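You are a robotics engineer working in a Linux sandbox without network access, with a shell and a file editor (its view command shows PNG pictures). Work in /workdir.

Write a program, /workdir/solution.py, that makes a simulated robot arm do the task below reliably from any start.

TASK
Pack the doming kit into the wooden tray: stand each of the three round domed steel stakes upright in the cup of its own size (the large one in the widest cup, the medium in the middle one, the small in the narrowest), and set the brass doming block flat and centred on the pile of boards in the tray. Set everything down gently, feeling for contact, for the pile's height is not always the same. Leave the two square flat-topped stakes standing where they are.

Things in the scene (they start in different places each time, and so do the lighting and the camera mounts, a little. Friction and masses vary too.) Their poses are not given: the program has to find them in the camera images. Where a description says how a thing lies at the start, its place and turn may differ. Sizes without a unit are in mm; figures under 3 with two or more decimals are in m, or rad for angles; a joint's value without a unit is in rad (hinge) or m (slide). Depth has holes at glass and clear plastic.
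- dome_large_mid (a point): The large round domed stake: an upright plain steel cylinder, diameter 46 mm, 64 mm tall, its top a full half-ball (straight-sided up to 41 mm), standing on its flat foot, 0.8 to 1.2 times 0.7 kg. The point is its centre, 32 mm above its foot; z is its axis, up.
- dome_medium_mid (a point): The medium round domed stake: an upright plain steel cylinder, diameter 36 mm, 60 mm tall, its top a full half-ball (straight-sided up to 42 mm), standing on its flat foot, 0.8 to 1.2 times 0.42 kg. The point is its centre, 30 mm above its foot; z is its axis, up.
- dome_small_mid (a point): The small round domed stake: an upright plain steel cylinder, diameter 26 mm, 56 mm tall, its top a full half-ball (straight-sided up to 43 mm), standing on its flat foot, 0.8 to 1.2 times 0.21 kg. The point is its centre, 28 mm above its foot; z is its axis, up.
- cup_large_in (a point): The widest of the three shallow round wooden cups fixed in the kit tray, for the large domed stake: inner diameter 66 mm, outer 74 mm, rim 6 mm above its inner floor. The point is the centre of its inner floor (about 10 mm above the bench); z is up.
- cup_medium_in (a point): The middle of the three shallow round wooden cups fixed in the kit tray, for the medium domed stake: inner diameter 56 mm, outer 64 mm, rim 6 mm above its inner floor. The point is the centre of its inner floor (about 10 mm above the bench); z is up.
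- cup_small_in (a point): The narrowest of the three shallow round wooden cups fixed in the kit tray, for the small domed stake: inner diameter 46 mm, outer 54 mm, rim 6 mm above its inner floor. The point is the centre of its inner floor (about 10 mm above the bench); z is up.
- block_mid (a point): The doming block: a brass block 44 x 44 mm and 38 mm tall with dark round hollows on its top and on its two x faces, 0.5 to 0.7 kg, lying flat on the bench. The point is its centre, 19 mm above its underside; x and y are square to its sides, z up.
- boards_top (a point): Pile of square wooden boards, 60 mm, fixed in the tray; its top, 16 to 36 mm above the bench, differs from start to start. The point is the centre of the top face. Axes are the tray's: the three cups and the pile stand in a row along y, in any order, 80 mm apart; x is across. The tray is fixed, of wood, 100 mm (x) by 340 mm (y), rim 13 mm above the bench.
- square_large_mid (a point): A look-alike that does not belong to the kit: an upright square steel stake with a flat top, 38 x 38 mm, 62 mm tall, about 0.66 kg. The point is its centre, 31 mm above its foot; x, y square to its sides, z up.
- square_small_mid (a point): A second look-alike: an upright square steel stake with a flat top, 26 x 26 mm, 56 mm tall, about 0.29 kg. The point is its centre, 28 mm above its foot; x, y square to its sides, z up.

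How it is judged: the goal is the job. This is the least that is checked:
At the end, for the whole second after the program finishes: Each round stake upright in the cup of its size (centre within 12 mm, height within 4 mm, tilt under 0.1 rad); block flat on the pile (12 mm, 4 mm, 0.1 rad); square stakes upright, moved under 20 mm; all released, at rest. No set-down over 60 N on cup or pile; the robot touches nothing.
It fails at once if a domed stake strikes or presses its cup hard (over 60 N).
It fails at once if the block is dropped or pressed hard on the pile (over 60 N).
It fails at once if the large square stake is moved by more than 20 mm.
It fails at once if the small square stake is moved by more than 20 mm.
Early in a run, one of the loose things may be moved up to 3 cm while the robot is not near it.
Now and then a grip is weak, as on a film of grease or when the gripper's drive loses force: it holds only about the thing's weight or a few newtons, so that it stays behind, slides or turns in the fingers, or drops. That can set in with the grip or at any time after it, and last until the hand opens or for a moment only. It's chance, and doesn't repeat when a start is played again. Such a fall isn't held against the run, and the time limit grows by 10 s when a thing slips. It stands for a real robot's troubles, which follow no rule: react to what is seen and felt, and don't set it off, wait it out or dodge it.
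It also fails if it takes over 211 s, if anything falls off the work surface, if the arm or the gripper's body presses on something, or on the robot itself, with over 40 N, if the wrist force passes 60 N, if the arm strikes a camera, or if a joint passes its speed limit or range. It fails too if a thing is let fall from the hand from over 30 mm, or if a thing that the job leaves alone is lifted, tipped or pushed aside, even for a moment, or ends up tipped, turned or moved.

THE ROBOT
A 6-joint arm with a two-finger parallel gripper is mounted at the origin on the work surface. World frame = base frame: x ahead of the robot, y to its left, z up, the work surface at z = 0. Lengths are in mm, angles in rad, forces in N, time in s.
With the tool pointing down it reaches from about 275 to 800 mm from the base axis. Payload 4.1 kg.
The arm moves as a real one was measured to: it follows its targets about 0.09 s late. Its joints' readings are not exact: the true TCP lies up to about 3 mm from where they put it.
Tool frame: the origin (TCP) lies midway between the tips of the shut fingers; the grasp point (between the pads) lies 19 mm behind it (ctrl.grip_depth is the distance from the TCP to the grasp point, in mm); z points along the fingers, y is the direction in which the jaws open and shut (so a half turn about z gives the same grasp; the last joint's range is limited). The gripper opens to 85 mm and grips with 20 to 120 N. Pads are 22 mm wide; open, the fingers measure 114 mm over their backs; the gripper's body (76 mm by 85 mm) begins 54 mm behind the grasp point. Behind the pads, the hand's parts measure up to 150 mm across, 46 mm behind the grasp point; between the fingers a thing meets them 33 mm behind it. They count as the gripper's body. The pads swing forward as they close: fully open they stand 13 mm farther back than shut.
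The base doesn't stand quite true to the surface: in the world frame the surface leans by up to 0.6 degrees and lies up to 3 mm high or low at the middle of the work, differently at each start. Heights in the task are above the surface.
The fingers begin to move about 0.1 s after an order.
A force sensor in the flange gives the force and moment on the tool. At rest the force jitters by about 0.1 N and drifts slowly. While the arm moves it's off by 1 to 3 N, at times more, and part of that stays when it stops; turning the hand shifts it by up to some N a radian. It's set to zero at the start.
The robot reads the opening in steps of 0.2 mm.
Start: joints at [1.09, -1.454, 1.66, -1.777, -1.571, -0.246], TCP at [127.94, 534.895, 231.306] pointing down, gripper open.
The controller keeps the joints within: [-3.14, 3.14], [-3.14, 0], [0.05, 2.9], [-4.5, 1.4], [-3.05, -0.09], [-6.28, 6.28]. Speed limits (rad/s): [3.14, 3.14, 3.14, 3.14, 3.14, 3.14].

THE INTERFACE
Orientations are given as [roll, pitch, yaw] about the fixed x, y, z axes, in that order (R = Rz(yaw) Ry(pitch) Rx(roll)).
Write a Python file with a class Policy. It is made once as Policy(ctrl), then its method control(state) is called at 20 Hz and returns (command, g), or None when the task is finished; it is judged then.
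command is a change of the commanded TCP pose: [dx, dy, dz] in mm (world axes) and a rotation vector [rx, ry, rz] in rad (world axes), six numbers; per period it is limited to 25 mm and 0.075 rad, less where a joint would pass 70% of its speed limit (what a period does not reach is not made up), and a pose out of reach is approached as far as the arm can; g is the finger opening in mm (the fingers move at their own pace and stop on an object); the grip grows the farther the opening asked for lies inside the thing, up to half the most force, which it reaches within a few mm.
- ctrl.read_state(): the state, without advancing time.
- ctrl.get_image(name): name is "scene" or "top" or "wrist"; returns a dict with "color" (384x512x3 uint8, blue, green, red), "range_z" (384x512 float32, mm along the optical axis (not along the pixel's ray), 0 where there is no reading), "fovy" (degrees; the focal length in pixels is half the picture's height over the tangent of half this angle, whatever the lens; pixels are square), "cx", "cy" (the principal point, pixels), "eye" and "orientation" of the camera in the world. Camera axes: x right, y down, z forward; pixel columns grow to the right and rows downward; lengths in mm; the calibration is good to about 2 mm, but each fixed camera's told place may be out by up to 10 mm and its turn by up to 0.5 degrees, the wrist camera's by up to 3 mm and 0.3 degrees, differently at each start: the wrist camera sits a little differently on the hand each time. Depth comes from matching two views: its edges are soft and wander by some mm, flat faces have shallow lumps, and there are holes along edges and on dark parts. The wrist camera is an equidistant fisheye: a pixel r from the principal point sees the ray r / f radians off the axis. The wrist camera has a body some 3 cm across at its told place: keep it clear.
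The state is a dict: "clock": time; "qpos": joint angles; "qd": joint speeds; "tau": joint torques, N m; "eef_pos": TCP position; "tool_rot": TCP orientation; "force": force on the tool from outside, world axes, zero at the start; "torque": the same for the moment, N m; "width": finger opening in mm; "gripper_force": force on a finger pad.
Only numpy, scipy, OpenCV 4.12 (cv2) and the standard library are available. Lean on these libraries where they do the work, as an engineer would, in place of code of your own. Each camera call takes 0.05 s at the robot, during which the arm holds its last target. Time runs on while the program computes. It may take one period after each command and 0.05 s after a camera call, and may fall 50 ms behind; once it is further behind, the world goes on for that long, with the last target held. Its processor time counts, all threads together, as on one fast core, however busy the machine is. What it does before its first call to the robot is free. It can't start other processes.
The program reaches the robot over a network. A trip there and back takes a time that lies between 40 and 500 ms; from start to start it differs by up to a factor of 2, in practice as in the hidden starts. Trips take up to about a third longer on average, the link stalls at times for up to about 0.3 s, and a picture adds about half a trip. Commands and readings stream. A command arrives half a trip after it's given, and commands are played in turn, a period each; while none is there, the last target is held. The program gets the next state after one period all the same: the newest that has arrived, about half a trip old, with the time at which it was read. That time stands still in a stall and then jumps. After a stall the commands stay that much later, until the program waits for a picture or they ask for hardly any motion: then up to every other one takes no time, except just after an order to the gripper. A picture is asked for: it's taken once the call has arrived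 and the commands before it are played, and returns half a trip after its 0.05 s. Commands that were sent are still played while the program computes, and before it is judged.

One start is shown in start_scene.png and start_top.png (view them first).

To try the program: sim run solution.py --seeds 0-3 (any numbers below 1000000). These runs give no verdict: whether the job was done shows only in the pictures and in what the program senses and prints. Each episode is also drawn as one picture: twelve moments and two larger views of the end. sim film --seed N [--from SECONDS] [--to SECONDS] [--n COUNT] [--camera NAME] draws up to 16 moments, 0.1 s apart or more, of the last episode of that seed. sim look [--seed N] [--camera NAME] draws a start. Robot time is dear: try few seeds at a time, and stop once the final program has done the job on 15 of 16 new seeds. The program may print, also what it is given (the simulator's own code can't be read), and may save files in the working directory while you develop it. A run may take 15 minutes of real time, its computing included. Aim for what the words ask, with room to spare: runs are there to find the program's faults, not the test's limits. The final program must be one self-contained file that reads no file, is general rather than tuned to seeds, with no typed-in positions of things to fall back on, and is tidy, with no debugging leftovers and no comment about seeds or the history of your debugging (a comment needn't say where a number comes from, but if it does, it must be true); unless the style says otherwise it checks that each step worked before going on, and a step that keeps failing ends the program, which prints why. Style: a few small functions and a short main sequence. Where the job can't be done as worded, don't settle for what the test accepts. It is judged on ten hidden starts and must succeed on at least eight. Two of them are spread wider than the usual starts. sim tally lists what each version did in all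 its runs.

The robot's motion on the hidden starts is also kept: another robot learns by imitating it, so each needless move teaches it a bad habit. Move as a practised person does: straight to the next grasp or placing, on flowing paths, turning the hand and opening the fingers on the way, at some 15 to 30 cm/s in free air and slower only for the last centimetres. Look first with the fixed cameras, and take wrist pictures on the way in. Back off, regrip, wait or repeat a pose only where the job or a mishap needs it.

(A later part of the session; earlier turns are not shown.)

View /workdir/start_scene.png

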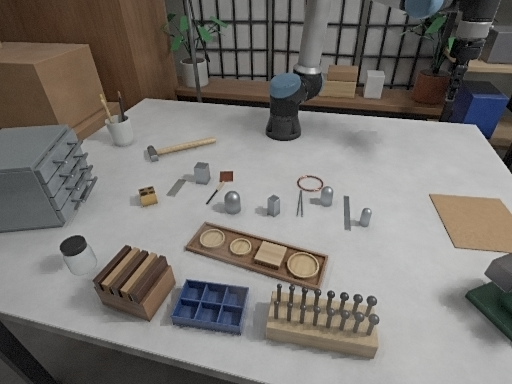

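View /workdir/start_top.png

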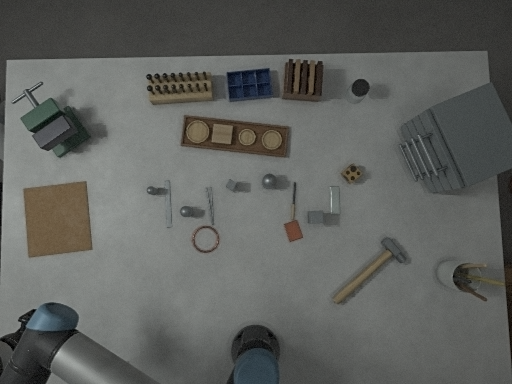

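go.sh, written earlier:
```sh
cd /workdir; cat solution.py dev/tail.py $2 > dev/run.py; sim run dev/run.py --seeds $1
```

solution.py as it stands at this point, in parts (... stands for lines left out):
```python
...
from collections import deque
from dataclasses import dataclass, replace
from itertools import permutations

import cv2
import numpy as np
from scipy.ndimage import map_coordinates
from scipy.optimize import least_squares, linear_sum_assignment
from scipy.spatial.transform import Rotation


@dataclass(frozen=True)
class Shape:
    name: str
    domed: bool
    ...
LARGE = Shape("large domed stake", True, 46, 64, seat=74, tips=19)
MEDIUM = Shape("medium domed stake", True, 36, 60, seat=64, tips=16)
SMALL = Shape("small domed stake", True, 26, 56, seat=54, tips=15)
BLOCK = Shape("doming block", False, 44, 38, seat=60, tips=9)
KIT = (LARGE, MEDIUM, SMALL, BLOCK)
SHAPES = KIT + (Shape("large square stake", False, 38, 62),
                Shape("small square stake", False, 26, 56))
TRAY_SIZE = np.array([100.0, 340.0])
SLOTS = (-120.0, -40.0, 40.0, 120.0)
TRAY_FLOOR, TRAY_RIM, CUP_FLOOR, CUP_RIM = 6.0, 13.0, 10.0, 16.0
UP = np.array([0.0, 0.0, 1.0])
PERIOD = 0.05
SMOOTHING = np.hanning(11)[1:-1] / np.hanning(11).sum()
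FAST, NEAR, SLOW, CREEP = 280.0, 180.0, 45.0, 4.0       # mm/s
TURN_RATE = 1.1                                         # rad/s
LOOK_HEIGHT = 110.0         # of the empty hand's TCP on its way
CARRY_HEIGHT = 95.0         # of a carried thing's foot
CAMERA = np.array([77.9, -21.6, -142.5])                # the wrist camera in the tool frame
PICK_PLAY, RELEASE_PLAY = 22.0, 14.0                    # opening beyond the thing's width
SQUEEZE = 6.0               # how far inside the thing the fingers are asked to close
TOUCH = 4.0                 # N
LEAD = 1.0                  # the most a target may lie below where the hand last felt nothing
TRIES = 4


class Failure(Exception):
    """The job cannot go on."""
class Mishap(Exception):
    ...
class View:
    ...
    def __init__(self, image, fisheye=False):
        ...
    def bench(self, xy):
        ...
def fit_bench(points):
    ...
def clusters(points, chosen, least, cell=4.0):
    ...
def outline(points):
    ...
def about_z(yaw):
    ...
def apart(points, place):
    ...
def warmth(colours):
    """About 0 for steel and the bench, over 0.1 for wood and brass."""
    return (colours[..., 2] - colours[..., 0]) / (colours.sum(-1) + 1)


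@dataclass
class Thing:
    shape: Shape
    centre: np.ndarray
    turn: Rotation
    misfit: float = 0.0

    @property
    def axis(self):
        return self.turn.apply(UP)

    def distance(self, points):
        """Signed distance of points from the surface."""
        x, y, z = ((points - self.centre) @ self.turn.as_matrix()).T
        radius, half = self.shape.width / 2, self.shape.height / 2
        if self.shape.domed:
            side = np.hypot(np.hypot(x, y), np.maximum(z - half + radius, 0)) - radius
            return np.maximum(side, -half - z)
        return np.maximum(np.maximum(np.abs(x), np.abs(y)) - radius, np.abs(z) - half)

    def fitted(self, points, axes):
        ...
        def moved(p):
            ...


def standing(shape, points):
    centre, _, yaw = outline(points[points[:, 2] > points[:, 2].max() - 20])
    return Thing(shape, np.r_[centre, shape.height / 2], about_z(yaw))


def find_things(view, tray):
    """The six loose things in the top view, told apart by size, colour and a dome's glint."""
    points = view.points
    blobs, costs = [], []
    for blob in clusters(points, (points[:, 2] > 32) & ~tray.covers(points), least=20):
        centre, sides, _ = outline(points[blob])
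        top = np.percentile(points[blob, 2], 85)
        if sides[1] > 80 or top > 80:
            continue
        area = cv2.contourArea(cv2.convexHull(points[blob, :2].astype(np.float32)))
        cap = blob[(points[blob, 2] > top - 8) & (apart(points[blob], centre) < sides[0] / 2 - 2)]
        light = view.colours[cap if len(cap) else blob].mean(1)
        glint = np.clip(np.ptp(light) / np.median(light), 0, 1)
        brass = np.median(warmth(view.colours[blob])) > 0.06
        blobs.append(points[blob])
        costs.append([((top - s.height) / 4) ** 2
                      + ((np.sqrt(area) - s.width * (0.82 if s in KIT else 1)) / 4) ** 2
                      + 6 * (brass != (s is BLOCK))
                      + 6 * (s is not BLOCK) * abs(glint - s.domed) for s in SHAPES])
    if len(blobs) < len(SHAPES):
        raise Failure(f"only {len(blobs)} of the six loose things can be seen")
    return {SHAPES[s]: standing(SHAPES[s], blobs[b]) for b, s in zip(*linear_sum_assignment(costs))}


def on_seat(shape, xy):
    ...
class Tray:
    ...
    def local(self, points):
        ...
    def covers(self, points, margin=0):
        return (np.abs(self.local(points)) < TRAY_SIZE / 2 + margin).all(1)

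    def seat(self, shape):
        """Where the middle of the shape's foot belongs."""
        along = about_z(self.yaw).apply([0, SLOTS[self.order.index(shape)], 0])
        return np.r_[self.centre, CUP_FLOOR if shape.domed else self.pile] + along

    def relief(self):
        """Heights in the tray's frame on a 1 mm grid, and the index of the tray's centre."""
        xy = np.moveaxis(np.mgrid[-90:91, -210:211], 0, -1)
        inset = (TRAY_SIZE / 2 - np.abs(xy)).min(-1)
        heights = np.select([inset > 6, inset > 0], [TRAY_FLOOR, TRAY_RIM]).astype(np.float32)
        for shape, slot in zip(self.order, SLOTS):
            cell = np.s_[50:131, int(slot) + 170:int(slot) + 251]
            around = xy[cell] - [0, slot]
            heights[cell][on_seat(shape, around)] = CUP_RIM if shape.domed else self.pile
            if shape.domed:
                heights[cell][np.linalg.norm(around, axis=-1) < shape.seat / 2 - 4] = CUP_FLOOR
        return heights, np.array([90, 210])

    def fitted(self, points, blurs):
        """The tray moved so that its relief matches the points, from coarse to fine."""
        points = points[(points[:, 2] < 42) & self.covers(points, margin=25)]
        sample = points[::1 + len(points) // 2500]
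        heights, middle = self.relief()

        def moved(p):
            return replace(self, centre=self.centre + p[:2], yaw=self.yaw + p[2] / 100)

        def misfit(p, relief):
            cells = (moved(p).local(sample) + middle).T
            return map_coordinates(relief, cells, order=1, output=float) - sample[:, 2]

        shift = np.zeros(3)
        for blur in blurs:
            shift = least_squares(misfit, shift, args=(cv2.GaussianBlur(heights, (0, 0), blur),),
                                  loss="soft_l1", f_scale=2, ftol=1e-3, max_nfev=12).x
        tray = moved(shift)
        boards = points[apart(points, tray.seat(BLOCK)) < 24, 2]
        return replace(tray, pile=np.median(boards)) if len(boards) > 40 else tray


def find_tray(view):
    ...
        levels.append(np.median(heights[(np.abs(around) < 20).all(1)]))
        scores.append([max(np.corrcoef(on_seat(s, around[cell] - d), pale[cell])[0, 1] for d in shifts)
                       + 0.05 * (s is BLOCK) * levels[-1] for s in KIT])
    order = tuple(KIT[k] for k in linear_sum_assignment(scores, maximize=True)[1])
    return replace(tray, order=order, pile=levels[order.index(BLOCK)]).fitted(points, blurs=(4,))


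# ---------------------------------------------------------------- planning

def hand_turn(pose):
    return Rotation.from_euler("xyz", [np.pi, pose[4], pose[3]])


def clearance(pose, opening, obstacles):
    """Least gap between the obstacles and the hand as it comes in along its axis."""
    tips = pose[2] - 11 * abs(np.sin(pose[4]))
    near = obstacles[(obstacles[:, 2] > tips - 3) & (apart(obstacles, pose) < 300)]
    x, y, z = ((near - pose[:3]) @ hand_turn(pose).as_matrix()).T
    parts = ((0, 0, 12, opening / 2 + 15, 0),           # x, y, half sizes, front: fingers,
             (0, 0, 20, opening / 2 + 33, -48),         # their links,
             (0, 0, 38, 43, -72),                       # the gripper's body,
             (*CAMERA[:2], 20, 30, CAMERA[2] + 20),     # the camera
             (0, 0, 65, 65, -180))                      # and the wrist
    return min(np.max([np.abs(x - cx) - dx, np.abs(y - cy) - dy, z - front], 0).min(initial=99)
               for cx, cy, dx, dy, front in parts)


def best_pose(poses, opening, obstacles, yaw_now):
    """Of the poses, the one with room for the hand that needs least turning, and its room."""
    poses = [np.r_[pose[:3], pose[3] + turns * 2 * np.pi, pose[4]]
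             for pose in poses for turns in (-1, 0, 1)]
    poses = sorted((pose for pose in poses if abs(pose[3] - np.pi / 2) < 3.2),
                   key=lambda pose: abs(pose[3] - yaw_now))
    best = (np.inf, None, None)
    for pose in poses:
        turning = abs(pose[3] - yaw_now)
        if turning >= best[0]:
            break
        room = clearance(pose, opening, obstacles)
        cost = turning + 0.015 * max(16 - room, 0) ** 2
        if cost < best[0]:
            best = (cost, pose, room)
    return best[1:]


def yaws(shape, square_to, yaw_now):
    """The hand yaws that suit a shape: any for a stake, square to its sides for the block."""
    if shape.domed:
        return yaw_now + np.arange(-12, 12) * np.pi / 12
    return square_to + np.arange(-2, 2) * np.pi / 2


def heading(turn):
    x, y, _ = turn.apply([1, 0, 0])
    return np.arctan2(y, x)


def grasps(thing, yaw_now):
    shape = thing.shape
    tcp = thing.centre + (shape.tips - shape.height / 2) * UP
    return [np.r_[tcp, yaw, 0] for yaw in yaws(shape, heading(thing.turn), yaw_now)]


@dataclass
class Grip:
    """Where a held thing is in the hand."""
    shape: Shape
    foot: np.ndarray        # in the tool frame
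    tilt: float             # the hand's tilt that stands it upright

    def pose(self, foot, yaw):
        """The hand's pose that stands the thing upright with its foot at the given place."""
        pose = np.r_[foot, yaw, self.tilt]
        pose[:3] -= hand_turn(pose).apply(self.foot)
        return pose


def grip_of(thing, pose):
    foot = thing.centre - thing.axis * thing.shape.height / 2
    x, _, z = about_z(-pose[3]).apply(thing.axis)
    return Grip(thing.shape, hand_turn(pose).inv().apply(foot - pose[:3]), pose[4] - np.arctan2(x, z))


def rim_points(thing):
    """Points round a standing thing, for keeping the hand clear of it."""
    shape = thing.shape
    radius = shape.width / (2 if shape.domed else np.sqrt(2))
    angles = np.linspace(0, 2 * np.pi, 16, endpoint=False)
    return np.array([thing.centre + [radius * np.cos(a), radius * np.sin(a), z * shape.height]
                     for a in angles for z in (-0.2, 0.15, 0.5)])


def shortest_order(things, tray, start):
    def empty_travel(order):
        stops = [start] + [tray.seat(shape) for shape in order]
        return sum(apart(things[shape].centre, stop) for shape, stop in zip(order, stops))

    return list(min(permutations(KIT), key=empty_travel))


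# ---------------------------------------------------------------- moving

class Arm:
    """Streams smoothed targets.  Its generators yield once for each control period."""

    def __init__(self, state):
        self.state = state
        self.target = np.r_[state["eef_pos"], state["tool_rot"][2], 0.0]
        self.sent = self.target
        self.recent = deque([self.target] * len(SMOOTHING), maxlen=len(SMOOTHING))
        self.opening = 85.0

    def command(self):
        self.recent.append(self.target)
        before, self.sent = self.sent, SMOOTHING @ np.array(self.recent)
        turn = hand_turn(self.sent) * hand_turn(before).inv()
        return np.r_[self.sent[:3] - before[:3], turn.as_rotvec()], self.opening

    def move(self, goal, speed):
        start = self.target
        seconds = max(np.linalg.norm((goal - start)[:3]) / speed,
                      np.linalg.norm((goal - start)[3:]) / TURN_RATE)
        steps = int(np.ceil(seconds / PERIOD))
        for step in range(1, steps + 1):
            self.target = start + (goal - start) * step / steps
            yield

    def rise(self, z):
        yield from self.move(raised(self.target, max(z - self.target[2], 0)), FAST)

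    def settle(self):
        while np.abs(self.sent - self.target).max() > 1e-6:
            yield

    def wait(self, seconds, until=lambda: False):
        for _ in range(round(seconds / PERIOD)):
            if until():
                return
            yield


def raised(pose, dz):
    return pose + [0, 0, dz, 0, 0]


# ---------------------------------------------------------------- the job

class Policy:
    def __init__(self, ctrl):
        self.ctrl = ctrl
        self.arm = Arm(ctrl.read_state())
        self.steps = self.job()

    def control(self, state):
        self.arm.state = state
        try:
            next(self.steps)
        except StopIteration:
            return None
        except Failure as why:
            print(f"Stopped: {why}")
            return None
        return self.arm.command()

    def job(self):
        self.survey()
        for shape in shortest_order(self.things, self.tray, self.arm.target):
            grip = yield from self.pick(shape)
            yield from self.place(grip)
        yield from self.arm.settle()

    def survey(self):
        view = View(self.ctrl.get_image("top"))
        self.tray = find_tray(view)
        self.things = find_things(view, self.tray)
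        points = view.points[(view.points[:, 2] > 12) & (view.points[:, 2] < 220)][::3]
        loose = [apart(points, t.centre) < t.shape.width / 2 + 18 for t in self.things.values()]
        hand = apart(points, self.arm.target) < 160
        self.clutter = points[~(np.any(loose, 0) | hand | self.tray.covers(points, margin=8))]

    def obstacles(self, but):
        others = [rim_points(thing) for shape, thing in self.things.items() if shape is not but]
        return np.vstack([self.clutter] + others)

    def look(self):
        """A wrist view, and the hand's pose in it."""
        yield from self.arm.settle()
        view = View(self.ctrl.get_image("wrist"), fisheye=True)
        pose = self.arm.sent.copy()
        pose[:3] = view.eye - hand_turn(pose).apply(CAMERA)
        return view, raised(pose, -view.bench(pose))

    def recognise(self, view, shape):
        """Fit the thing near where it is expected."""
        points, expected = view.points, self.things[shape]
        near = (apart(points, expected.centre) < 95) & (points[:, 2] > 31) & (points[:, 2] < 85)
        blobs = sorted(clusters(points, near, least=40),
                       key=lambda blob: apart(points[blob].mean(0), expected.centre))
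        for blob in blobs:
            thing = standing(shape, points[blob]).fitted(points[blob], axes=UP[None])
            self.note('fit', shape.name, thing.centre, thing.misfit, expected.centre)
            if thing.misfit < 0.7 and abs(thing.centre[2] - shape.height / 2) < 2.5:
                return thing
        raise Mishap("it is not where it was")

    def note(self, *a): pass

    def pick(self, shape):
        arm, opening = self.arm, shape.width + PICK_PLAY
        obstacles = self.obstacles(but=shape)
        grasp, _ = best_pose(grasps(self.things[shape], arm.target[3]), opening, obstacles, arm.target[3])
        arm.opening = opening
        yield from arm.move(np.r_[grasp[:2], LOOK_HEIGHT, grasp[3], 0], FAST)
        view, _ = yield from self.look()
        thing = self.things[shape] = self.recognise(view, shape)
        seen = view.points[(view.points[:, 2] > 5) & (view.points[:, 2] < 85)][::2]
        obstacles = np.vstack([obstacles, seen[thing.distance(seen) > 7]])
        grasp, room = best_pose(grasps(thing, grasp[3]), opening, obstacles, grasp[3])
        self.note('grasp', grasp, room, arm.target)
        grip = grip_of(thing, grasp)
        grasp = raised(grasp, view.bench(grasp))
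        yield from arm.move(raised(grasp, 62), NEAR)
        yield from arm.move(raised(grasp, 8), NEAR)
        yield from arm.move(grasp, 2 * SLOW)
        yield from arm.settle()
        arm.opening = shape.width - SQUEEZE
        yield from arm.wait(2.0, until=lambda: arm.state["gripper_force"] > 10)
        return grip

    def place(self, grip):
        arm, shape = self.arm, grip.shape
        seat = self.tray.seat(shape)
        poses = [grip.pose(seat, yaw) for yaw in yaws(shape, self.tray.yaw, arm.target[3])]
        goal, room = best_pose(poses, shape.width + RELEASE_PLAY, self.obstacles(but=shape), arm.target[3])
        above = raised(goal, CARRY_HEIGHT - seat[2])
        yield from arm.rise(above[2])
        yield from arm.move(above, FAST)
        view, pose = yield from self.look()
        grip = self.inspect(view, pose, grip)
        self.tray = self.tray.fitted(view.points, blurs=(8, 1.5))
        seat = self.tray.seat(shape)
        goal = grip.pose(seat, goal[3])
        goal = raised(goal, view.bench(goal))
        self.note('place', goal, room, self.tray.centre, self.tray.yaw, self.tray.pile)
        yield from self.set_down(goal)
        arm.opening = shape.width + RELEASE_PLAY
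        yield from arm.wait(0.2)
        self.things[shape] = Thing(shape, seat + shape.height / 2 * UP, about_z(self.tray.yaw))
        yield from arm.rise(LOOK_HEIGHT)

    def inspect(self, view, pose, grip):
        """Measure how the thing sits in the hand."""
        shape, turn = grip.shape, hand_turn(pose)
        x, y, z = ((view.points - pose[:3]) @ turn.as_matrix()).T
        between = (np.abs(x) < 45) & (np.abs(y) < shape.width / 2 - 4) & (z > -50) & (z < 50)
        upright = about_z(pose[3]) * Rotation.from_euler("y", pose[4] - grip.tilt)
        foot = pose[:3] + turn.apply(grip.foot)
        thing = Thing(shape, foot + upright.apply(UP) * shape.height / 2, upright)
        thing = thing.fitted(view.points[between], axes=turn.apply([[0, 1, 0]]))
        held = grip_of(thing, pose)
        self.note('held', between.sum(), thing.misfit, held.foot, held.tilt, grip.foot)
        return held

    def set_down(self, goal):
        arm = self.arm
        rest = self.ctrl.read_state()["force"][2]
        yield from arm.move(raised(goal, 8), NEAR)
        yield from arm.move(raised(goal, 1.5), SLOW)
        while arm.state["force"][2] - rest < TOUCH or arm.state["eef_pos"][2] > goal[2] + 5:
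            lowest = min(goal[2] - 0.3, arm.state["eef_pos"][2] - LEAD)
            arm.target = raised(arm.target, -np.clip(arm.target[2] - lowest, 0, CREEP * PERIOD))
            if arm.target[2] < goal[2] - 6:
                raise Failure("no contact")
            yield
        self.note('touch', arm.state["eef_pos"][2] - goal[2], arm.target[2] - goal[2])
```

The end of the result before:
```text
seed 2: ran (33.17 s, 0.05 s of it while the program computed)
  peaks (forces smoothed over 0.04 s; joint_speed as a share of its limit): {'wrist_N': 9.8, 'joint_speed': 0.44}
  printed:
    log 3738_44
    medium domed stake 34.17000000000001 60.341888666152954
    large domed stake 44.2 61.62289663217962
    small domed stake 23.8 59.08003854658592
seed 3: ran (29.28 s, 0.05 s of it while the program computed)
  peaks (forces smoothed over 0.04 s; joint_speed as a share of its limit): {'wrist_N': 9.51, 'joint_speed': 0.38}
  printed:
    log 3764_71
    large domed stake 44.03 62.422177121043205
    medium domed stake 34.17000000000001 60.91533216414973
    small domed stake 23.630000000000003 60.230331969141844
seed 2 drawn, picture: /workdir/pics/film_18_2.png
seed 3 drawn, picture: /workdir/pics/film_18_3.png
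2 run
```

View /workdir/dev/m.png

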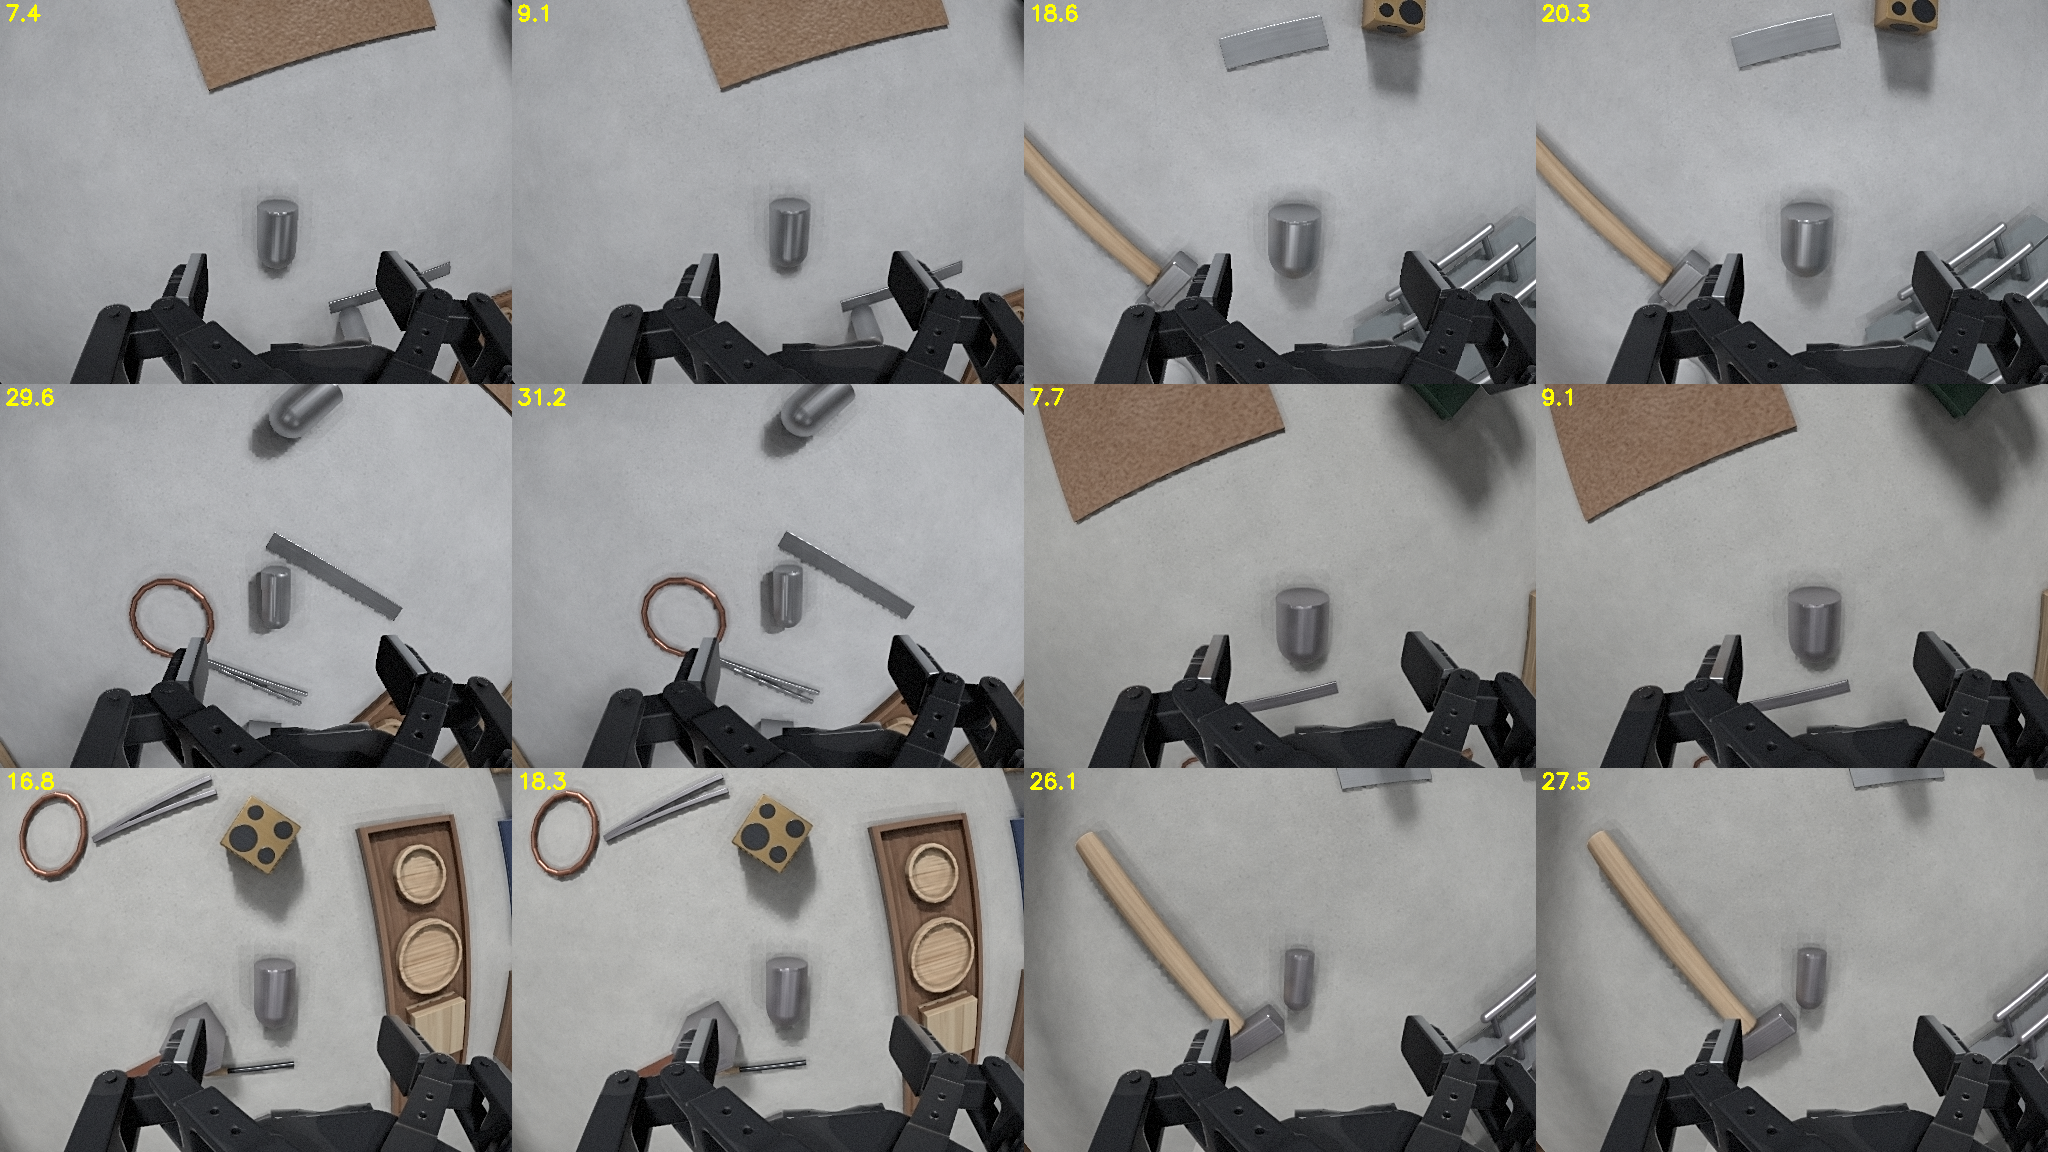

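```bash
cd /workdir; python3 - <<'E'
s=open('solution.py').read()
head=s[:s.index('# ---------------------------------------------------------------- planning')]
head=head.replace("SQUEEZE = 6.0 ","SQUEEZE = 8.0 ").replace("TOUCH = 4.0                 # N","TOUCH, KNOCK = 4.0, 14.0    # N: contact where it is expected, and anywhere else")
head=head.replace("TRIES = 4","GOOD_FIT = 0.75             # mean distance of wrist points from a shape that matches\nTRIES = 5")
head=head.replace('''    @property
    def axis(self):
        return self.turn.apply(UP)
''','''    @property
    def axis(self):
        return self.turn.apply(UP)

    @property
    def foot(self):
        return self.centre - self.axis * self.shape.height / 2

    @property
    def lean(self):
        return np.arccos(np.clip(self.axis[2], -1, 1))
''')
head=head.replace('''def find_things(''','''def fit_standing(shape, points):
    """The shape fitted as standing on the bench; None if that does not match."""
    thing = standing(shape, points).fitted(points, axes=UP[None])
    return thing if thing.misfit < GOOD_FIT and abs(thing.foot[2]) < 2.5 else None


def fit_fallen(shape, points):
    """The shape fitted in any attitude, starting from upright and from lying each way."""
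    centre, _, yaw = outline(points)
    top = np.percentile(points[:, 2], 97)
    upright = standing(shape, points)
    starts = [replace(upright, centre=np.r_[upright.centre[:2], top - shape.height / 2])]
    starts += [Thing(shape, np.r_[centre, top - shape.width / 2],
                     Rotation.from_euler("yz", [np.pi / 2, yaw + k * np.pi / 2])) for k in range(4)]
    return min((start.fitted(points, axes=np.eye(3)) for start in starts), key=lambda t: t.misfit)


def hollows_up(block, view):
    """The fitted block, flipped if need be so that its axis leaves the face with four hollows."""
    near = np.abs(block.distance(view.points)) < 2
    x, y, z = ((view.points[near] - block.centre) @ block.turn.as_matrix()).T
    end = np.sign(block.axis @ (view.eye - block.centre))
    face = view.colours[near][(np.abs(x) < 18) & (np.abs(y) < 18) & (z * end > 0)]
    hollows = len(face) > 0 and np.mean(warmth(face) < 0.06) > 0.12
    if hollows == (end > 0):
        return block
    return replace(block, turn=block.turn * Rotation.from_euler("x", np.pi))


def find_things(''')
head=head.replace('''    def relief(self):''','''    def holds(self, thing):
        """Whether the thing stands properly in its place."""
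        seat = self.seat(thing.shape)
        return thing.lean < 0.08 and apart(thing.foot, seat) < 6 and abs(thing.foot[2] - seat[2]) < 2.5

    def relief(self):''')
head=head.replace('''    def fitted(self, points, blurs):''','''    def headroom(self, points):
        """How far points stand above the tray, or above the bench beside it."""
        heights, middle = self.relief()
        heights = cv2.dilate(heights, np.ones((9, 9)))
        return points[:, 2] - map_coordinates(heights, (self.local(points) + middle).T, order=0)

    def fitted(self, points, blurs):''')
body='''# ---------------------------------------------------------------- planning

def hand_turn(pose):
    return Rotation.from_euler("xyz", [np.pi, pose[4], pose[3]])


def raised(pose, dz):
    return pose + [0, 0, dz, 0, 0]


def clearance(pose, opening, obstacles):
    """Least gap between the obstacles and the hand as it comes down to the pose."""
    tips = pose[2] - 11 * abs(np.sin(pose[4]))
    near = obstacles[(obstacles[:, 2] > tips - 3) & (apart(obstacles, pose) < 300)]
    if pose[4]:
        near = np.vstack([near - dz * UP for dz in (0, 25, 50)])
    x, y, z = ((near - pose[:3]) @ hand_turn(pose).as_matrix()).T
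    parts = ((0, 0, 12, opening / 2 + 15, 0),           # x, y, half sizes, front of: the fingers,
             (0, 0, 20, opening / 2 + 33, -48),         # their links,
             (0, 0, 38, 43, -72),                       # the gripper's body,
             (*CAMERA[:2], 20, 30, CAMERA[2] + 20),     # the camera
             (0, 0, 65, 65, -180))                      # and the wrist
    return min(np.max([np.abs(x - cx) - dx, np.abs(y - cy) - dy, z - front], 0).min(initial=99)
               for cx, cy, dx, dy, front in parts)


def in_reach(pose):
    """Whether tilting the hand leaves the wrist within the arm's reach."""
    wrist = pose[:3] + hand_turn(pose).apply([0, 0, -270])
    return abs(pose[4]) < 0.1 or 290 < np.hypot(*wrist[:2]) < 780


def best_pose(poses, opening, obstacles, yaw_now):
    """Of the poses, the one with room for the hand that needs least turning, and its room."""
    poses = [pose + [0, 0, 0, turns * 2 * np.pi, 0]
             for pose in poses if in_reach(pose) for turns in (-1, 0, 1)]
    poses = [pose for pose in poses if abs(pose[3] - np.pi / 2) < 3.2]
    best = (np.inf, None, -np.inf)
    for pose in sorted(poses, key=lambda pose: abs(pose[3] - yaw_now)):
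        turning = abs(pose[3] - yaw_now)
        if turning >= best[0]:
            break
        room = clearance(pose, opening, obstacles)
        cost = turning + 0.015 * max(16 - room, 0) ** 2
        if cost < best[0]:
            best = (cost, pose, room)
    if best[1] is None:
        raise Failure("a fallen thing lies out of reach")
    return best[1:]


def yaws(shape, square_to, yaw_now):
    """The hand yaws that suit a shape: any for a stake, square to its sides for the block."""
    if shape.domed:
        return yaw_now + np.arange(-12, 12) * np.pi / 12
    return square_to + np.arange(-2, 2) * np.pi / 2


def heading(vector):
    return np.arctan2(vector[1], vector[0])


def grasps(thing, yaw_now):
    """Hand poses for gripping the thing.

    A fallen thing is taken with the hand leaning towards its top, so that leaning
    the hand the other way stands it up.
    """
    shape, lean = thing.shape, thing.lean
    if lean < 0.1:
        tcp = thing.centre + (shape.tips - shape.height / 2) * UP
        sides = heading(thing.turn.apply([1, 0, 0]))
        return [np.r_[tcp, yaw, 0] for yaw in yaws(shape, sides, yaw_now)]
    tilt, yaw = max(min(lean, np.pi / 4), lean / 2), heading(thing.axis)
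    under = about_z(yaw).apply([np.cos(lean), 0, -np.sin(lean)]) * np.sin(lean - tilt) * np.sqrt(2)
    tcps = [thing.foot + 18 * thing.axis + depth * under for depth in (7, 2, -2)]
    return [np.r_[tcp[:2], max(tcp[2], 11), yaw + half * np.pi, tilt * (1 - 2 * half)]
            for tcp in tcps for half in (0, 1)]


@dataclass
class Grip:
    """Where a held thing is in the hand."""
    shape: Shape
    foot: np.ndarray        # in the tool frame
    tilt: float             # the hand's tilt that stands it upright
    doubt: float = 1.5      # how far above its seat to begin feeling for contact

    def pose(self, foot, yaw):
        """The hand's pose that stands the thing upright with its foot at the given place."""
        pose = np.r_[foot, yaw, self.tilt]
        pose[:3] -= hand_turn(pose).apply(self.foot)
        return pose


def grip_of(thing, pose):
    x, _, z = about_z(-pose[3]).apply(thing.axis)
    tilt = pose[4] - np.arctan2(x, z)
    return Grip(thing.shape, hand_turn(pose).inv().apply(thing.foot - pose[:3]),
                tilt if abs(tilt) > 0.03 else 0.0)


def measure_grip(view, pose, grip):
    """How the thing really sits in the hand: it may have slid or turned in the fingers."""
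    shape, turn = grip.shape, hand_turn(pose)
    x, y, z = ((view.points - pose[:3]) @ turn.as_matrix()).T
    between = view.points[(np.abs(x) < 50) & (np.abs(y) < shape.width / 2 - 5) & (np.abs(z) < 50)]
    upright = about_z(pose[3]) * Rotation.from_euler("y", pose[4] - grip.tilt)
    centre = pose[:3] + turn.apply(grip.foot) + upright.apply(UP) * shape.height / 2
    for turned in (0, 0.6, -0.6) if len(between) > 50 else ():
        start = Thing(shape, centre, upright * Rotation.from_euler("y", turned))
        thing = start.fitted(between, axes=turn.apply([[0, 1, 0]]))
        if thing.misfit < GOOD_FIT:
            held = grip_of(thing, pose)
            slipped = abs(held.foot[2] - grip.foot[2]) > 2.5 or abs(held.tilt) > 0
            return replace(held, doubt=5.0) if slipped else held
    return replace(grip, doubt=25.0)


def rim_points(thing):
    """Points round a standing thing, for keeping the hand clear of it."""
    shape = thing.shape
    radius = shape.width / (2 if shape.domed else np.sqrt(2))
    angles = np.linspace(0, 2 * np.pi, 16, endpoint=False)
    return np.array([thing.centre + [radius * np.cos(a), radius * np.sin(a), z * shape.height]
                     for a in angles for z in (-0.2, 0.15, 0.5)])


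def shortest_order(things, tray, start):
    """The packing order with least empty travel.  A stake goes first: it calibrates the camera."""
    def empty_travel(order):
        stops = [start] + [tray.seat(shape) for shape in order]
        return sum(apart(things[shape].centre, stop) for shape, stop in zip(order, stops))

    return min((order for order in permutations(KIT) if order[0].domed), key=empty_travel)


# ---------------------------------------------------------------- the bench as known

class Bench:
    """The tray, the loose things and the clutter round them."""

    def __init__(self, view, hand):
        self.tray = find_tray(view)
        self.things = find_things(view, self.tray)
        self.dropped = set()
        points = view.points[(view.points[:, 2] > 12) & (view.points[:, 2] < 220)][::3]
        self.clutter = points[self.clear_of_things(points, margin=14) & (apart(points, hand) > 160)
                              & ~self.tray.covers(points, margin=8)]

    def others(self, shape):
        return [thing for thing in self.things.values() if thing.shape is not shape]

    def clear_of_things(self, points, margin, but=None):
        return np.all([apart(points, thing.centre) > thing.shape.width * 0.6 + margin
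                       for thing in self.others(but)], axis=0)

    def obstacles(self, but):
        return np.vstack([self.clutter] + [rim_points(thing) for thing in self.others(but)])

    def refit_tray(self, view, held):
        """Find the tray afresh, and carry what the top camera saw along with it."""
        points = view.points[self.clear_of_things(view.points, margin=9, but=held)]
        tray = self.tray.fitted(points, blurs=(8, 1.5))
        shift = np.r_[tray.centre - self.tray.centre, 0]
        if np.linalg.norm(shift) < 35:
            self.tray, self.clutter = tray, self.clutter + shift
            for thing in self.things.values():
                thing.centre = thing.centre + shift

    def lost(self, shape, place):
        self.dropped.add(shape)
        self.things[shape] = Thing(shape, np.r_[place[:2], shape.height / 2], about_z(0))

    def recognise(self, view, shape):
        """The thing as a wrist view shows it, standing or fallen; None if it is not there."""
        thing = None if shape in self.dropped else self.recognise_standing(view, shape)
        thing = thing or self.recognise_fallen(view, shape)
        if thing:
            self.things[shape] = thing
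        return thing

    def recognise_standing(self, view, shape):
        points, expected = view.points, self.things[shape].centre
        near = (apart(points, expected) < 95) & (points[:, 2] > 31) & (points[:, 2] < 85)
        for blob in sorted(clusters(points, near, least=40),
                           key=lambda blob: apart(points[blob].mean(0), expected)):
            thing = fit_standing(shape, points[blob])
            if thing:
                return thing
        return None

    def recognise_fallen(self, view, shape):
        if self.tray.covers(view.points).sum() > 2500:
            self.refit_tray(view, shape)
        points = view.points[(view.points[:, 2] > 12) & (view.points[:, 2] < 95)]
        free = self.tray.headroom(points) > 6
        for other in self.others(shape):
            free &= other.distance(points) > 5
        fits = [fit_fallen(shape, points[blob]) for blob in clusters(points, free, least=80, cell=3)
                if shape.width * 0.8 < outline(points[blob])[1][1] < 90]
        thing = min(fits, key=lambda fit: fit.misfit, default=None)
        if not thing or thing.misfit > GOOD_FIT:
            return None
        return thing if shape.domed else hollows_up(thing, view)

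    def search(self, view, shape):
        """Take the thing to be whatever is new in a top view."""
        points = view.points[(view.points[:, 2] > 18) & (view.points[:, 2] < 85)]
        points = points[self.tray.headroom(points) > 10]
        new = KDTree(self.obstacles(but=shape)[:, :2]).query(points[:, :2])[0] > 18
        blobs = [blob for blob in clusters(points, new, least=20) if outline(points[blob])[1][1] < 80]
        if not blobs:
            raise Failure(f"the {shape.name} is nowhere to be seen")
        self.lost(shape, points[max(blobs, key=len)].mean(0))

    def missing(self, view):
        """The shapes whose tops a fixed camera does not show above their seats."""
        points = view.points[view.points[:, 2] < 95]
        tray = self.tray.fitted(points[self.clear_of_things(points, margin=9)], blurs=(8, 3))

        def shown(shape):
            seat = tray.seat(shape)
            heights = points[apart(points, seat) < 20, 2] - seat[2]
            return len(heights) > 10 and abs(np.percentile(heights, 95) - shape.height) < 7

        return [shape for shape in KIT if not shown(shape)]


# ---------------------------------------------------------------- moving

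class Arm:
    """Streams smoothed targets.  Its generators yield once for each control period."""

    def __init__(self, state):
        self.state = state
        self.home = np.r_[state["eef_pos"], state["tool_rot"][2], 0.0]
        self.target = self.sent = self.home
        self.recent = deque([self.home] * len(SMOOTHING), maxlen=len(SMOOTHING))
        self.opening = 85.0

    def command(self):
        self.recent.append(self.target)
        before, self.sent = self.sent, SMOOTHING @ np.array(self.recent)
        turn = hand_turn(self.sent) * hand_turn(before).inv()
        return np.r_[self.sent[:3] - before[:3], turn.as_rotvec()], self.opening

    def move(self, goal, speed):
        start = self.target
        seconds = max(np.linalg.norm((goal - start)[:3]) / speed,
                      np.linalg.norm((goal - start)[3:]) / TURN_RATE)
        steps = int(np.ceil(seconds / PERIOD))
        for step in range(1, steps + 1):
            self.target = start + (goal - start) * step / steps
            yield

    def rise(self, z):
        yield from self.move(raised(self.target, max(z - self.target[2], 0)), FAST)

    def settle(self):
        while np.abs(self.sent - self.target).max() > 1e-6:
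            yield

    def wait(self, seconds, until=lambda: False):
        for _ in range(round(seconds / PERIOD)):
            if until():
                return
            yield

    def empty(self):
        """Whether the fingers have closed as far as asked without meeting anything."""
        return self.state["width"] < self.opening + 1.5 and self.state["gripper_force"] < 3

    def feel_down(self, goal, doubt):
        """Lower the hand until it feels contact; True if that came where expected."""
        rest = self.state["force"][2]

        def height():
            return self.state["eef_pos"][2] - goal[2]

        def touching():
            return self.state["force"][2] - rest > (TOUCH if height() < 1 else KNOCK)

        for dz, speed in ((doubt + 40, NEAR), (doubt + 7, NEAR), (doubt, SLOW)):
            for _ in self.move(raised(goal, dz), speed):
                if touching():
                    break
                yield
        while not touching() and height() > -5:
            lowest = goal[2] + min(height() - LEAD, 2 * doubt - 3.8)
            self.target = raised(self.target, -np.clip(self.target[2] - lowest, 0, CREEP * PERIOD))
            yield
        self.target = raised(self.target, max(goal[2] + height() - LEAD - self.target[2], 0))
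        return abs(height()) < 2.5


# ---------------------------------------------------------------- the job

class Policy:
    def __init__(self, ctrl):
        self.ctrl = ctrl
        self.arm = Arm(ctrl.read_state())
        self.bench = None
        self.camera_error = 0.0     # of the wrist camera, along the jaw axis
        self.steps = self.job()

    def control(self, state):
        self.arm.state = state
        try:
            next(self.steps)
        except StopIteration:
            return None
        except Failure as why:
            print(f"Stopped: {why}.")
            return None
        return self.arm.command()

    def job(self):
        self.bench = Bench(View(self.ctrl.get_image("top")), self.arm.home)
        for shape in shortest_order(self.bench.things, self.bench.tray, self.arm.home):
            yield from self.pack(shape)
        yield from self.arm.settle()
        for shape in self.bench.missing(View(self.ctrl.get_image("scene"))):
            print(f"The {shape.name} does not show in its place: taking a closer look.")
            self.bench.dropped.add(shape)
            yield from self.pack(shape)
        yield from self.arm.settle()
        print("The kit is packed.")

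    def pack(self, shape):
        for _ in range(TRIES):
            try:
                thing, view = yield from self.approach(shape)
                if not self.bench.tray.holds(thing):
                    grip = yield from self.pick(thing, view)
                    yield from self.while_holding(shape, self.place(grip))
                    yield from self.release(shape)
                return
            except Mishap as what:
                print(f"The {shape.name} {what}.")
                yield from self.release(shape)
        raise Failure(f"the {shape.name} could not be packed in {TRIES} tries")

    def look(self):
        """A wrist view, and the hand's pose in it."""
        yield from self.arm.settle()
        view = View(self.ctrl.get_image("wrist"), fisheye=True)
        self.arm.state = self.ctrl.read_state()
        pose, turn = self.arm.sent.copy(), hand_turn(self.arm.sent)
        pose[:3] = view.eye - turn.apply(CAMERA)
        view.points -= turn.apply([0, self.camera_error, 0])
        return view, raised(pose, -view.bench(pose))

    def approach(self, shape):
        """Go above the thing and find it with the wrist camera."""
        arm, bench = self.arm, self.bench
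        arm.opening = shape.width + PICK_PLAY
        poses = grasps(bench.things[shape], arm.target[3])
        grasp, _ = best_pose(poses, arm.opening, bench.obstacles(but=shape), arm.target[3])
        height = LOOK_HEIGHT + 30 * (shape in bench.dropped)
        yield from arm.move(np.r_[grasp[:2], height, grasp[3], 0], FAST)
        view, pose = yield from self.look()
        thing = bench.recognise(view, shape)
        if not thing:
            yield from arm.move(arm.home, FAST)
            yield from arm.settle()
            bench.search(View(self.ctrl.get_image("top")), shape)
            raise Mishap("was not where expected")
        if apart(thing.centre, pose) > 100:
            raise Mishap("lies too far off to see well")
        return thing, view

    def pick(self, thing, view):
        arm, shape = self.arm, thing.shape
        if thing.lean > 2.2:
            raise Failure(f"the {shape.name} lies upside down")
        seen = view.points[(view.points[:, 2] > 5) & (view.points[:, 2] < 85)][::2]
        obstacles = np.vstack([self.bench.obstacles(but=shape), seen[thing.distance(seen) > 7]])
        for opening in (shape.width + PICK_PLAY, shape.width + RELEASE_PLAY):
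            grasp, room = best_pose(grasps(thing, arm.target[3]), opening, obstacles, arm.target[3])
            if room > 4:
                break
        if room < -2:
            raise Failure(f"there is no room to grip the {shape.name}")
        grip = grip_of(thing, grasp)
        grasp = raised(grasp, view.bench(grasp))
        arm.opening = opening
        aside = apart(grasp, arm.target) > 25 or np.abs(grasp - arm.target)[3:].max() > 0.3
        yield from arm.move(raised(grasp, LOOK_HEIGHT - 20 if aside else 62), NEAR)
        yield from arm.move(raised(grasp, 8), NEAR)
        yield from arm.move(grasp, 2 * SLOW)
        yield from arm.settle()
        arm.opening = shape.width - SQUEEZE
        yield from arm.wait(2.0, until=lambda: arm.state["width"] < shape.width - 0.5)
        if abs(arm.state["width"] - shape.width) > 5:
            self.bench.lost(shape, thing.centre)
            raise Mishap("was not gripped")
        return grip

    def while_holding(self, shape, steps):
        """Run the steps, and break off if the hand loses the thing."""
        trail = deque(maxlen=4)
        for _ in steps:
            trail.append(self.arm.state["eef_pos"])
            if self.arm.empty():
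                self.bench.lost(shape, trail[0])
                raise Mishap("slipped from the hand")
            yield

    def place(self, grip):
        arm, bench, shape = self.arm, self.bench, grip.shape
        for _ in range(2):      # a thing that has turned in the fingers needs a second look
            seat = bench.tray.seat(shape)
            poses = [grip.pose(seat, yaw) for yaw in yaws(shape, bench.tray.yaw, arm.target[3])]
            goal, _ = best_pose(poses, shape.width + RELEASE_PLAY, bench.obstacles(but=shape), arm.target[3])
            above = raised(goal, CARRY_HEIGHT - seat[2])
            yield from arm.rise(above[2])
            yield from arm.move(above, FAST)
            view, pose = yield from self.look()
            grip = measure_grip(view, pose, grip)
            if abs(grip.tilt - goal[4]) < 0.2:
                break
        bench.refit_tray(view, shape)
        seat = bench.tray.seat(shape)
        goal = grip.pose(seat, goal[3])
        if shape.domed:
            self.camera_error += grip.foot[1]
        bench.things[shape] = Thing(shape, seat + shape.height / 2 * UP, about_z(bench.tray.yaw))
        if not (yield from arm.feel_down(raised(goal, view.bench(goal)), grip.doubt)):
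            bench.dropped.add(shape)
            raise Mishap("did not touch down where expected")

    def release(self, shape):
        """Open the hand and lift it clear."""
        arm = self.arm
        if arm.opening < shape.width:
            arm.opening = shape.width + RELEASE_PLAY
            yield from arm.wait(0.2)
        yield from arm.rise(LOOK_HEIGHT)
'''
head=head.replace("from scipy.spatial.transform","from scipy.spatial import KDTree\nfrom scipy.spatial.transform")
open('solution.py','w').write(head+body)

t=open('dev/tail.py').read()
t+='''
def _wrap(owner,name,show):
    f=getattr(owner,name) if not isinstance(owner,dict) else owner[name]
    def g(*a,**k):
        r=f(*a,**k); _ME[0].note(name,*show(r,*a)); return r
    if isinstance(owner,dict): owner[name]=g
    else: setattr(owner,name,g)
_ME=[]
_i=Policy.__init__
def _init(s,c): _ME.append(s); _i(s,c)
Policy.__init__=_init
_wrap(Bench,'recognise',lambda r,b,v,sh:(sh.name,)+((r.centre,r.lean,r.misfit) if r else (None,)))
_wrap(Bench,'refit_tray',lambda r,b,v,sh:(b.tray.centre,b.tray.yaw,b.tray.pile))
_wrap(globals(),'measure_grip',lambda r,v,p,g:(r.foot,r.tilt,r.doubt))
_wrap(globals(),'best_pose',lambda r,*a:r)
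_fd=Arm.feel_down
def _feel(s,goal,doubt):
    r=yield from _fd(s,goal,doubt); _ME[0].note('touch',r,s.state['eef_pos'][2]-goal[2],s.target[2]-goal[2],s.state['force'][2]); return r
Arm.feel_down=_feel
'''
open('dev/tail.py','w').write(t)
E
bash dev/go.sh 4-7
```

```text
seed 4: ran (35.33 s, 0.06 s of it while the program computed)
  peaks (forces smoothed over 0.04 s; joint_speed as a share of its limit): {'wrist_N': 10.07, 'joint_speed': 0.28}
  printed:
    log 3700_136
    0.00 best_pose [422.73 -62.52  16.     1.34   0.  ] 39.475
    3.79 recognise medium domed stake [429.37 -63.29  29.84] 0.0 0.432
    3.79 best_pose [429.37 -63.29  15.84   1.34   0.  ] 38.686
    5.57 best_pose [ 667.57 -101.24   26.      1.34    0.  ] 41.795
    7.87 measure_grip [ 0.09 -0.83 16.36] 0.0 1.5
    7.87 refit_tray [689.47  18.92] -0.113 17.714
    9.41 touch True -0.003 -0.8 -0.153
    9.92 best_pose [561.65 -79.92  15.     1.34   0.  ] 35.014
    11.33 recognise small domed stake [566.87 -84.27  27.78] 0.0 0.422
    11.33 best_pose [566.87 -84.27  14.78   1.34   0.  ] 20.54
    13.01 best_pose [694.    58.66  25.     1.34   0.  ] 49.276
    15.12 measure_grip [-0.58  0.11 15.31] 0.0 1.5
    15.12 refit_tray [691.99  19.4 ] -0.116 19.705
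    16.90 touch True -0.279 -1.241 3.01
    17.48 best_pose [474.9   21.4    9.     1.59   0.  ] 67.5
    19.29 recognise doming block [475.1   19.9   19.26] 0.0 0.501
    19.29 best_pose [475.1   19.9    9.26   1.68   0.  ] 25.082
    21.03 best_pose [705.85 138.59  28.7    1.46   0.  ] 30.119
    23.32 measure_grip [ 0.65 -0.    9.49] 0.0 1.5
    23.32 refit_tray [692.12  19.87] -0.116 19.758
    24.88 touch True -0.035 -0.966 0.879
    25.36 best_pose [568.65 173.17  19.     1.46   0.  ] 42.493
    26.88 recognise large domed stake [559.97 188.82  31.9 ] 0.0 0.446
    26.88 best_pose [559.97 188.82  18.9    1.46   0.  ] 52.728
    28.53 best_pose [687.48 -19.86  29.     1.46   0.  ] 31.0
    30.79 measure_grip [ 0.29 -0.13 19.68] 0.0 1.5
    30.79 refit_tray [690.89  18.26] -0.116 19.758
    32.42 touch True -0.273 -1.234 -3.738
    The kit is packed.
seed 5: ran (42.5 s, 0.17 s of it while the program computed)
  peaks (forces smoothed over 0.04 s; joint_speed as a share of its limit): {'wrist_N': 10.9, 'joint_speed': 0.37}
  printed:
    log 3733_19
    0.00 best_pose [401.39 303.27  15.     1.34   0.  ] 25.0
    3.01 recognise small domed stake [399.45 306.57  27.67] 0.0 0.454
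    3.01 best_pose [399.45 306.57  14.67   1.34   0.  ] 24.668
    4.73 best_pose [625.22 -57.33  25.     1.34   0.  ] 74.909
    7.62 measure_grip [ 0.59 -0.23 15.41] 0.0 1.5
    7.62 refit_tray [634.14  64.02] -0.055 29.555
    9.45 touch True -0.428 -0.974 2.386
    10.00 best_pose [ 483.63 -350.96    9.      1.09    0.  ] 49.479
    12.23 recognise doming block [ 489.85 -356.69   19.27] 0.0 0.525
    12.23 best_pose [ 489.85 -356.69    9.27    1.17    0.  ] 21.026
    13.93 best_pose [636.35 103.96  38.55   1.52   0.  ] 62.947
    17.11 measure_grip [ 0.51 -0.    9.63] 0.0 1.5
    17.11 refit_tray [634.4   66.09] -0.067 29.789
    18.66 touch True -0.229 -1.171 0.205
    19.18 best_pose [494.77  21.45  16.     2.04   0.  ] 21.539
    20.75 recognise medium domed stake [512.11   9.38  29.92] 0.0 0.4
    20.75 best_pose [512.11   9.38  15.92   2.04   0.  ] 28.049
    22.47 best_pose [631.72  26.18  26.     2.04   0.  ] 17.779
    The medium domed stake slipped from the hand.
    23.50 best_pose [512.01   9.39  16.     2.04   0.  ] 32.0
    24.89 refit_tray [633.03  66.06] -0.057 29.789
    24.89 recognise medium domed stake [512.53   7.97  30.05] 0.034 0.403
    24.89 best_pose [512.53   7.97  16.05   2.04   0.  ] 21.366
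    26.98 best_pose [631.76  26.23  25.98   2.04   0.  ] 18.351
    28.91 measure_grip [ 0.47  0.23 16.63] 0.0 1.5
    28.91 refit_tray [633.4   64.89] -0.058 29.789
    30.58 touch True -0.275 -1.235 0.668
    31.17 best_pose [ 509.66 -204.31   19.      2.04    0.  ] 91.969
    33.12 recognise large domed stake [ 513.66 -211.73   31.74] 0.0 0.443
    33.12 best_pose [ 513.66 -211.73   18.74    2.04    0.  ] 79.001
    34.76 best_pose [640.32 184.69  29.     2.04   0.  ] 18.353
    37.82 measure_grip [ 0.77 -0.38 19.59] 0.0 1.5
    37.82 refit_tray [634.41  65.58] -0.056 29.789
    39.48 touch True -0.326 -1.275 -1.564
    The kit is packed.
seed 6: ran (33.78 s, 0.06 s of it while the program computed)
  peaks (forces smoothed over 0.04 s; joint_speed as a share of its limit): {'wrist_N': 13.31, 'joint_speed': 0.26}
  printed:
    log 4071_186
    0.00 best_pose [338.85 364.12  15.     1.34   0.  ] 90.931
    2.54 recognise small domed stake [343.01 368.83  27.88] 0.0 0.437
    2.54 best_pose [343.01 368.83  14.88   1.34   0.  ] 96.074
    4.09 best_pose [632.35 -69.41  25.     1.34   0.  ] 86.68
    7.22 measure_grip [-0.16  0.18 15.43] 0.0 1.5
    7.22 refit_tray [ 634.4  -104.66] -0.027 33.094
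    8.94 touch True -0.221 -1.21 3.131
    9.45 best_pose [501.94  55.68  16.     1.34   0.  ] 24.355
    11.05 recognise medium domed stake [504.49  54.33  29.82] 0.0 0.408
    11.05 best_pose [504.49  54.33  15.82   1.34   0.  ] 23.636
    12.65 best_pose [637.6   15.3   26.     1.34   0.  ] 32.0
    14.44 measure_grip [-0.07  0.14 16.37] 0.0 1.5
    14.44 refit_tray [ 635.32 -105.01] -0.025 33.094
    16.22 touch True -0.24 -1.239 0.954
    16.74 best_pose [475.54  -7.11   9.     1.42   0.  ] 69.5
    18.33 recognise doming block [472.63  -8.42  19.22] 0.0 0.496
    18.33 best_pose [472.63  -8.42   9.22   1.37   0.  ] 43.367
    19.93 best_pose [ 632.33 -224.97   42.09    1.55    0.  ] 93.465
    22.30 measure_grip [0.3  0.   9.79] 0.0 1.5
    22.30 refit_tray [ 632.2  -105.12] -0.03 33.15
    23.63 touch True -0.018 -1.002 -1.676
    24.10 best_pose [ 435.99 -189.34   19.      1.55    0.  ] 95.302
    25.71 recognise large domed stake [ 417.51 -201.11   31.96] 0.0 0.45
    25.71 best_pose [ 417.51 -201.11   18.96    1.55    0.  ] 94.879
    27.30 best_pose [ 630.99 -145.1    29.      1.55    0.  ] 28.896
    29.38 measure_grip [ 0.38 -0.16 19.74] 0.0 1.5
    29.38 refit_tray [ 633.2  -105.58] -0.028 33.15
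    30.96 touch True -0.213 -1.029 -1.376
    The kit is packed.
seed 7: ran (34.17 s, 0.07 s of it while the program computed)
  peaks (forces smoothed over 0.04 s; joint_speed as a share of its limit): {'wrist_N': 10.88, 'joint_speed': 0.35}
  printed:
    log 3512_233
    0.00 best_pose [574.72 276.9   16.     1.34   0.  ] 43.874
    3.11 recognise medium domed stake [577.81 283.6   29.95] 0.0 0.451
    3.11 best_pose [577.81 283.6   15.95   1.34   0.  ] 45.312
    4.56 best_pose [689.54  29.88  26.     1.34   0.  ] 49.173
    6.67 measure_grip [ 0.66 -1.78 16.71] 0.0 1.5
    6.67 refit_tray [686.58  -7.03] -0.071 27.334
    8.26 touch True -0.252 -1.215 0.715
    8.78 best_pose [479.24 -23.62   9.     0.03   0.  ] 26.122
    10.74 recognise doming block [500.81 -15.08  19.34] 0.0 0.477
    10.74 best_pose [500.81 -15.08   9.34   0.19   0.  ] 15.33
    12.46 best_pose [683.75 -46.93  36.33  -0.07   0.  ] 14.334
    14.40 measure_grip [ 0.71 -0.    9.6 ] 0.0 1.5
    14.40 refit_tray [687.41  -7.69] -0.068 28.624
    15.71 touch True 0.042 -0.943 -1.616
    16.16 best_pose [568.15 -54.13  19.    -0.07   0.  ] 46.762
    17.40 recognise large domed stake [570.33 -54.06  31.89] 0.0 0.456
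    17.40 best_pose [570.33 -54.06  18.89  -0.07   0.  ] 44.59
    18.91 best_pose [ 679.27 -127.41   29.      0.98    0.  ] 18.614
    21.01 measure_grip [ 0.91 -0.44 19.76] 0.0 1.5
    21.01 refit_tray [686.23  -8.36] -0.065 28.624
    22.52 touch True -0.186 -1.146 -1.938
    23.01 best_pose [ 501.19 -442.61   15.      0.98    0.  ] 11.83
    25.10 recognise small domed stake [ 501.25 -443.69   27.86] 0.0 0.424
    25.10 best_pose [ 501.25 -443.69   14.86    0.98    0.  ] 9.839
    26.62 best_pose [693.98 111.38  25.     0.98   0.  ] 27.0
    29.84 measure_grip [ 0.69  0.82 15.46] 0.0 1.5
    29.84 refit_tray [689.77  -7.86] -0.069 28.624
    31.52 touch True -0.402 -1.381 2.511
    The kit is packed.
seed 4 drawn, picture: /workdir/pics/film_22_4.png
seed 5 drawn, picture: /workdir/pics/film_22_5.png
seed 6 drawn, picture: /workdir/pics/film_22_6.png
seed 7 drawn, picture: /workdir/pics/film_22_7.png
4 run
```

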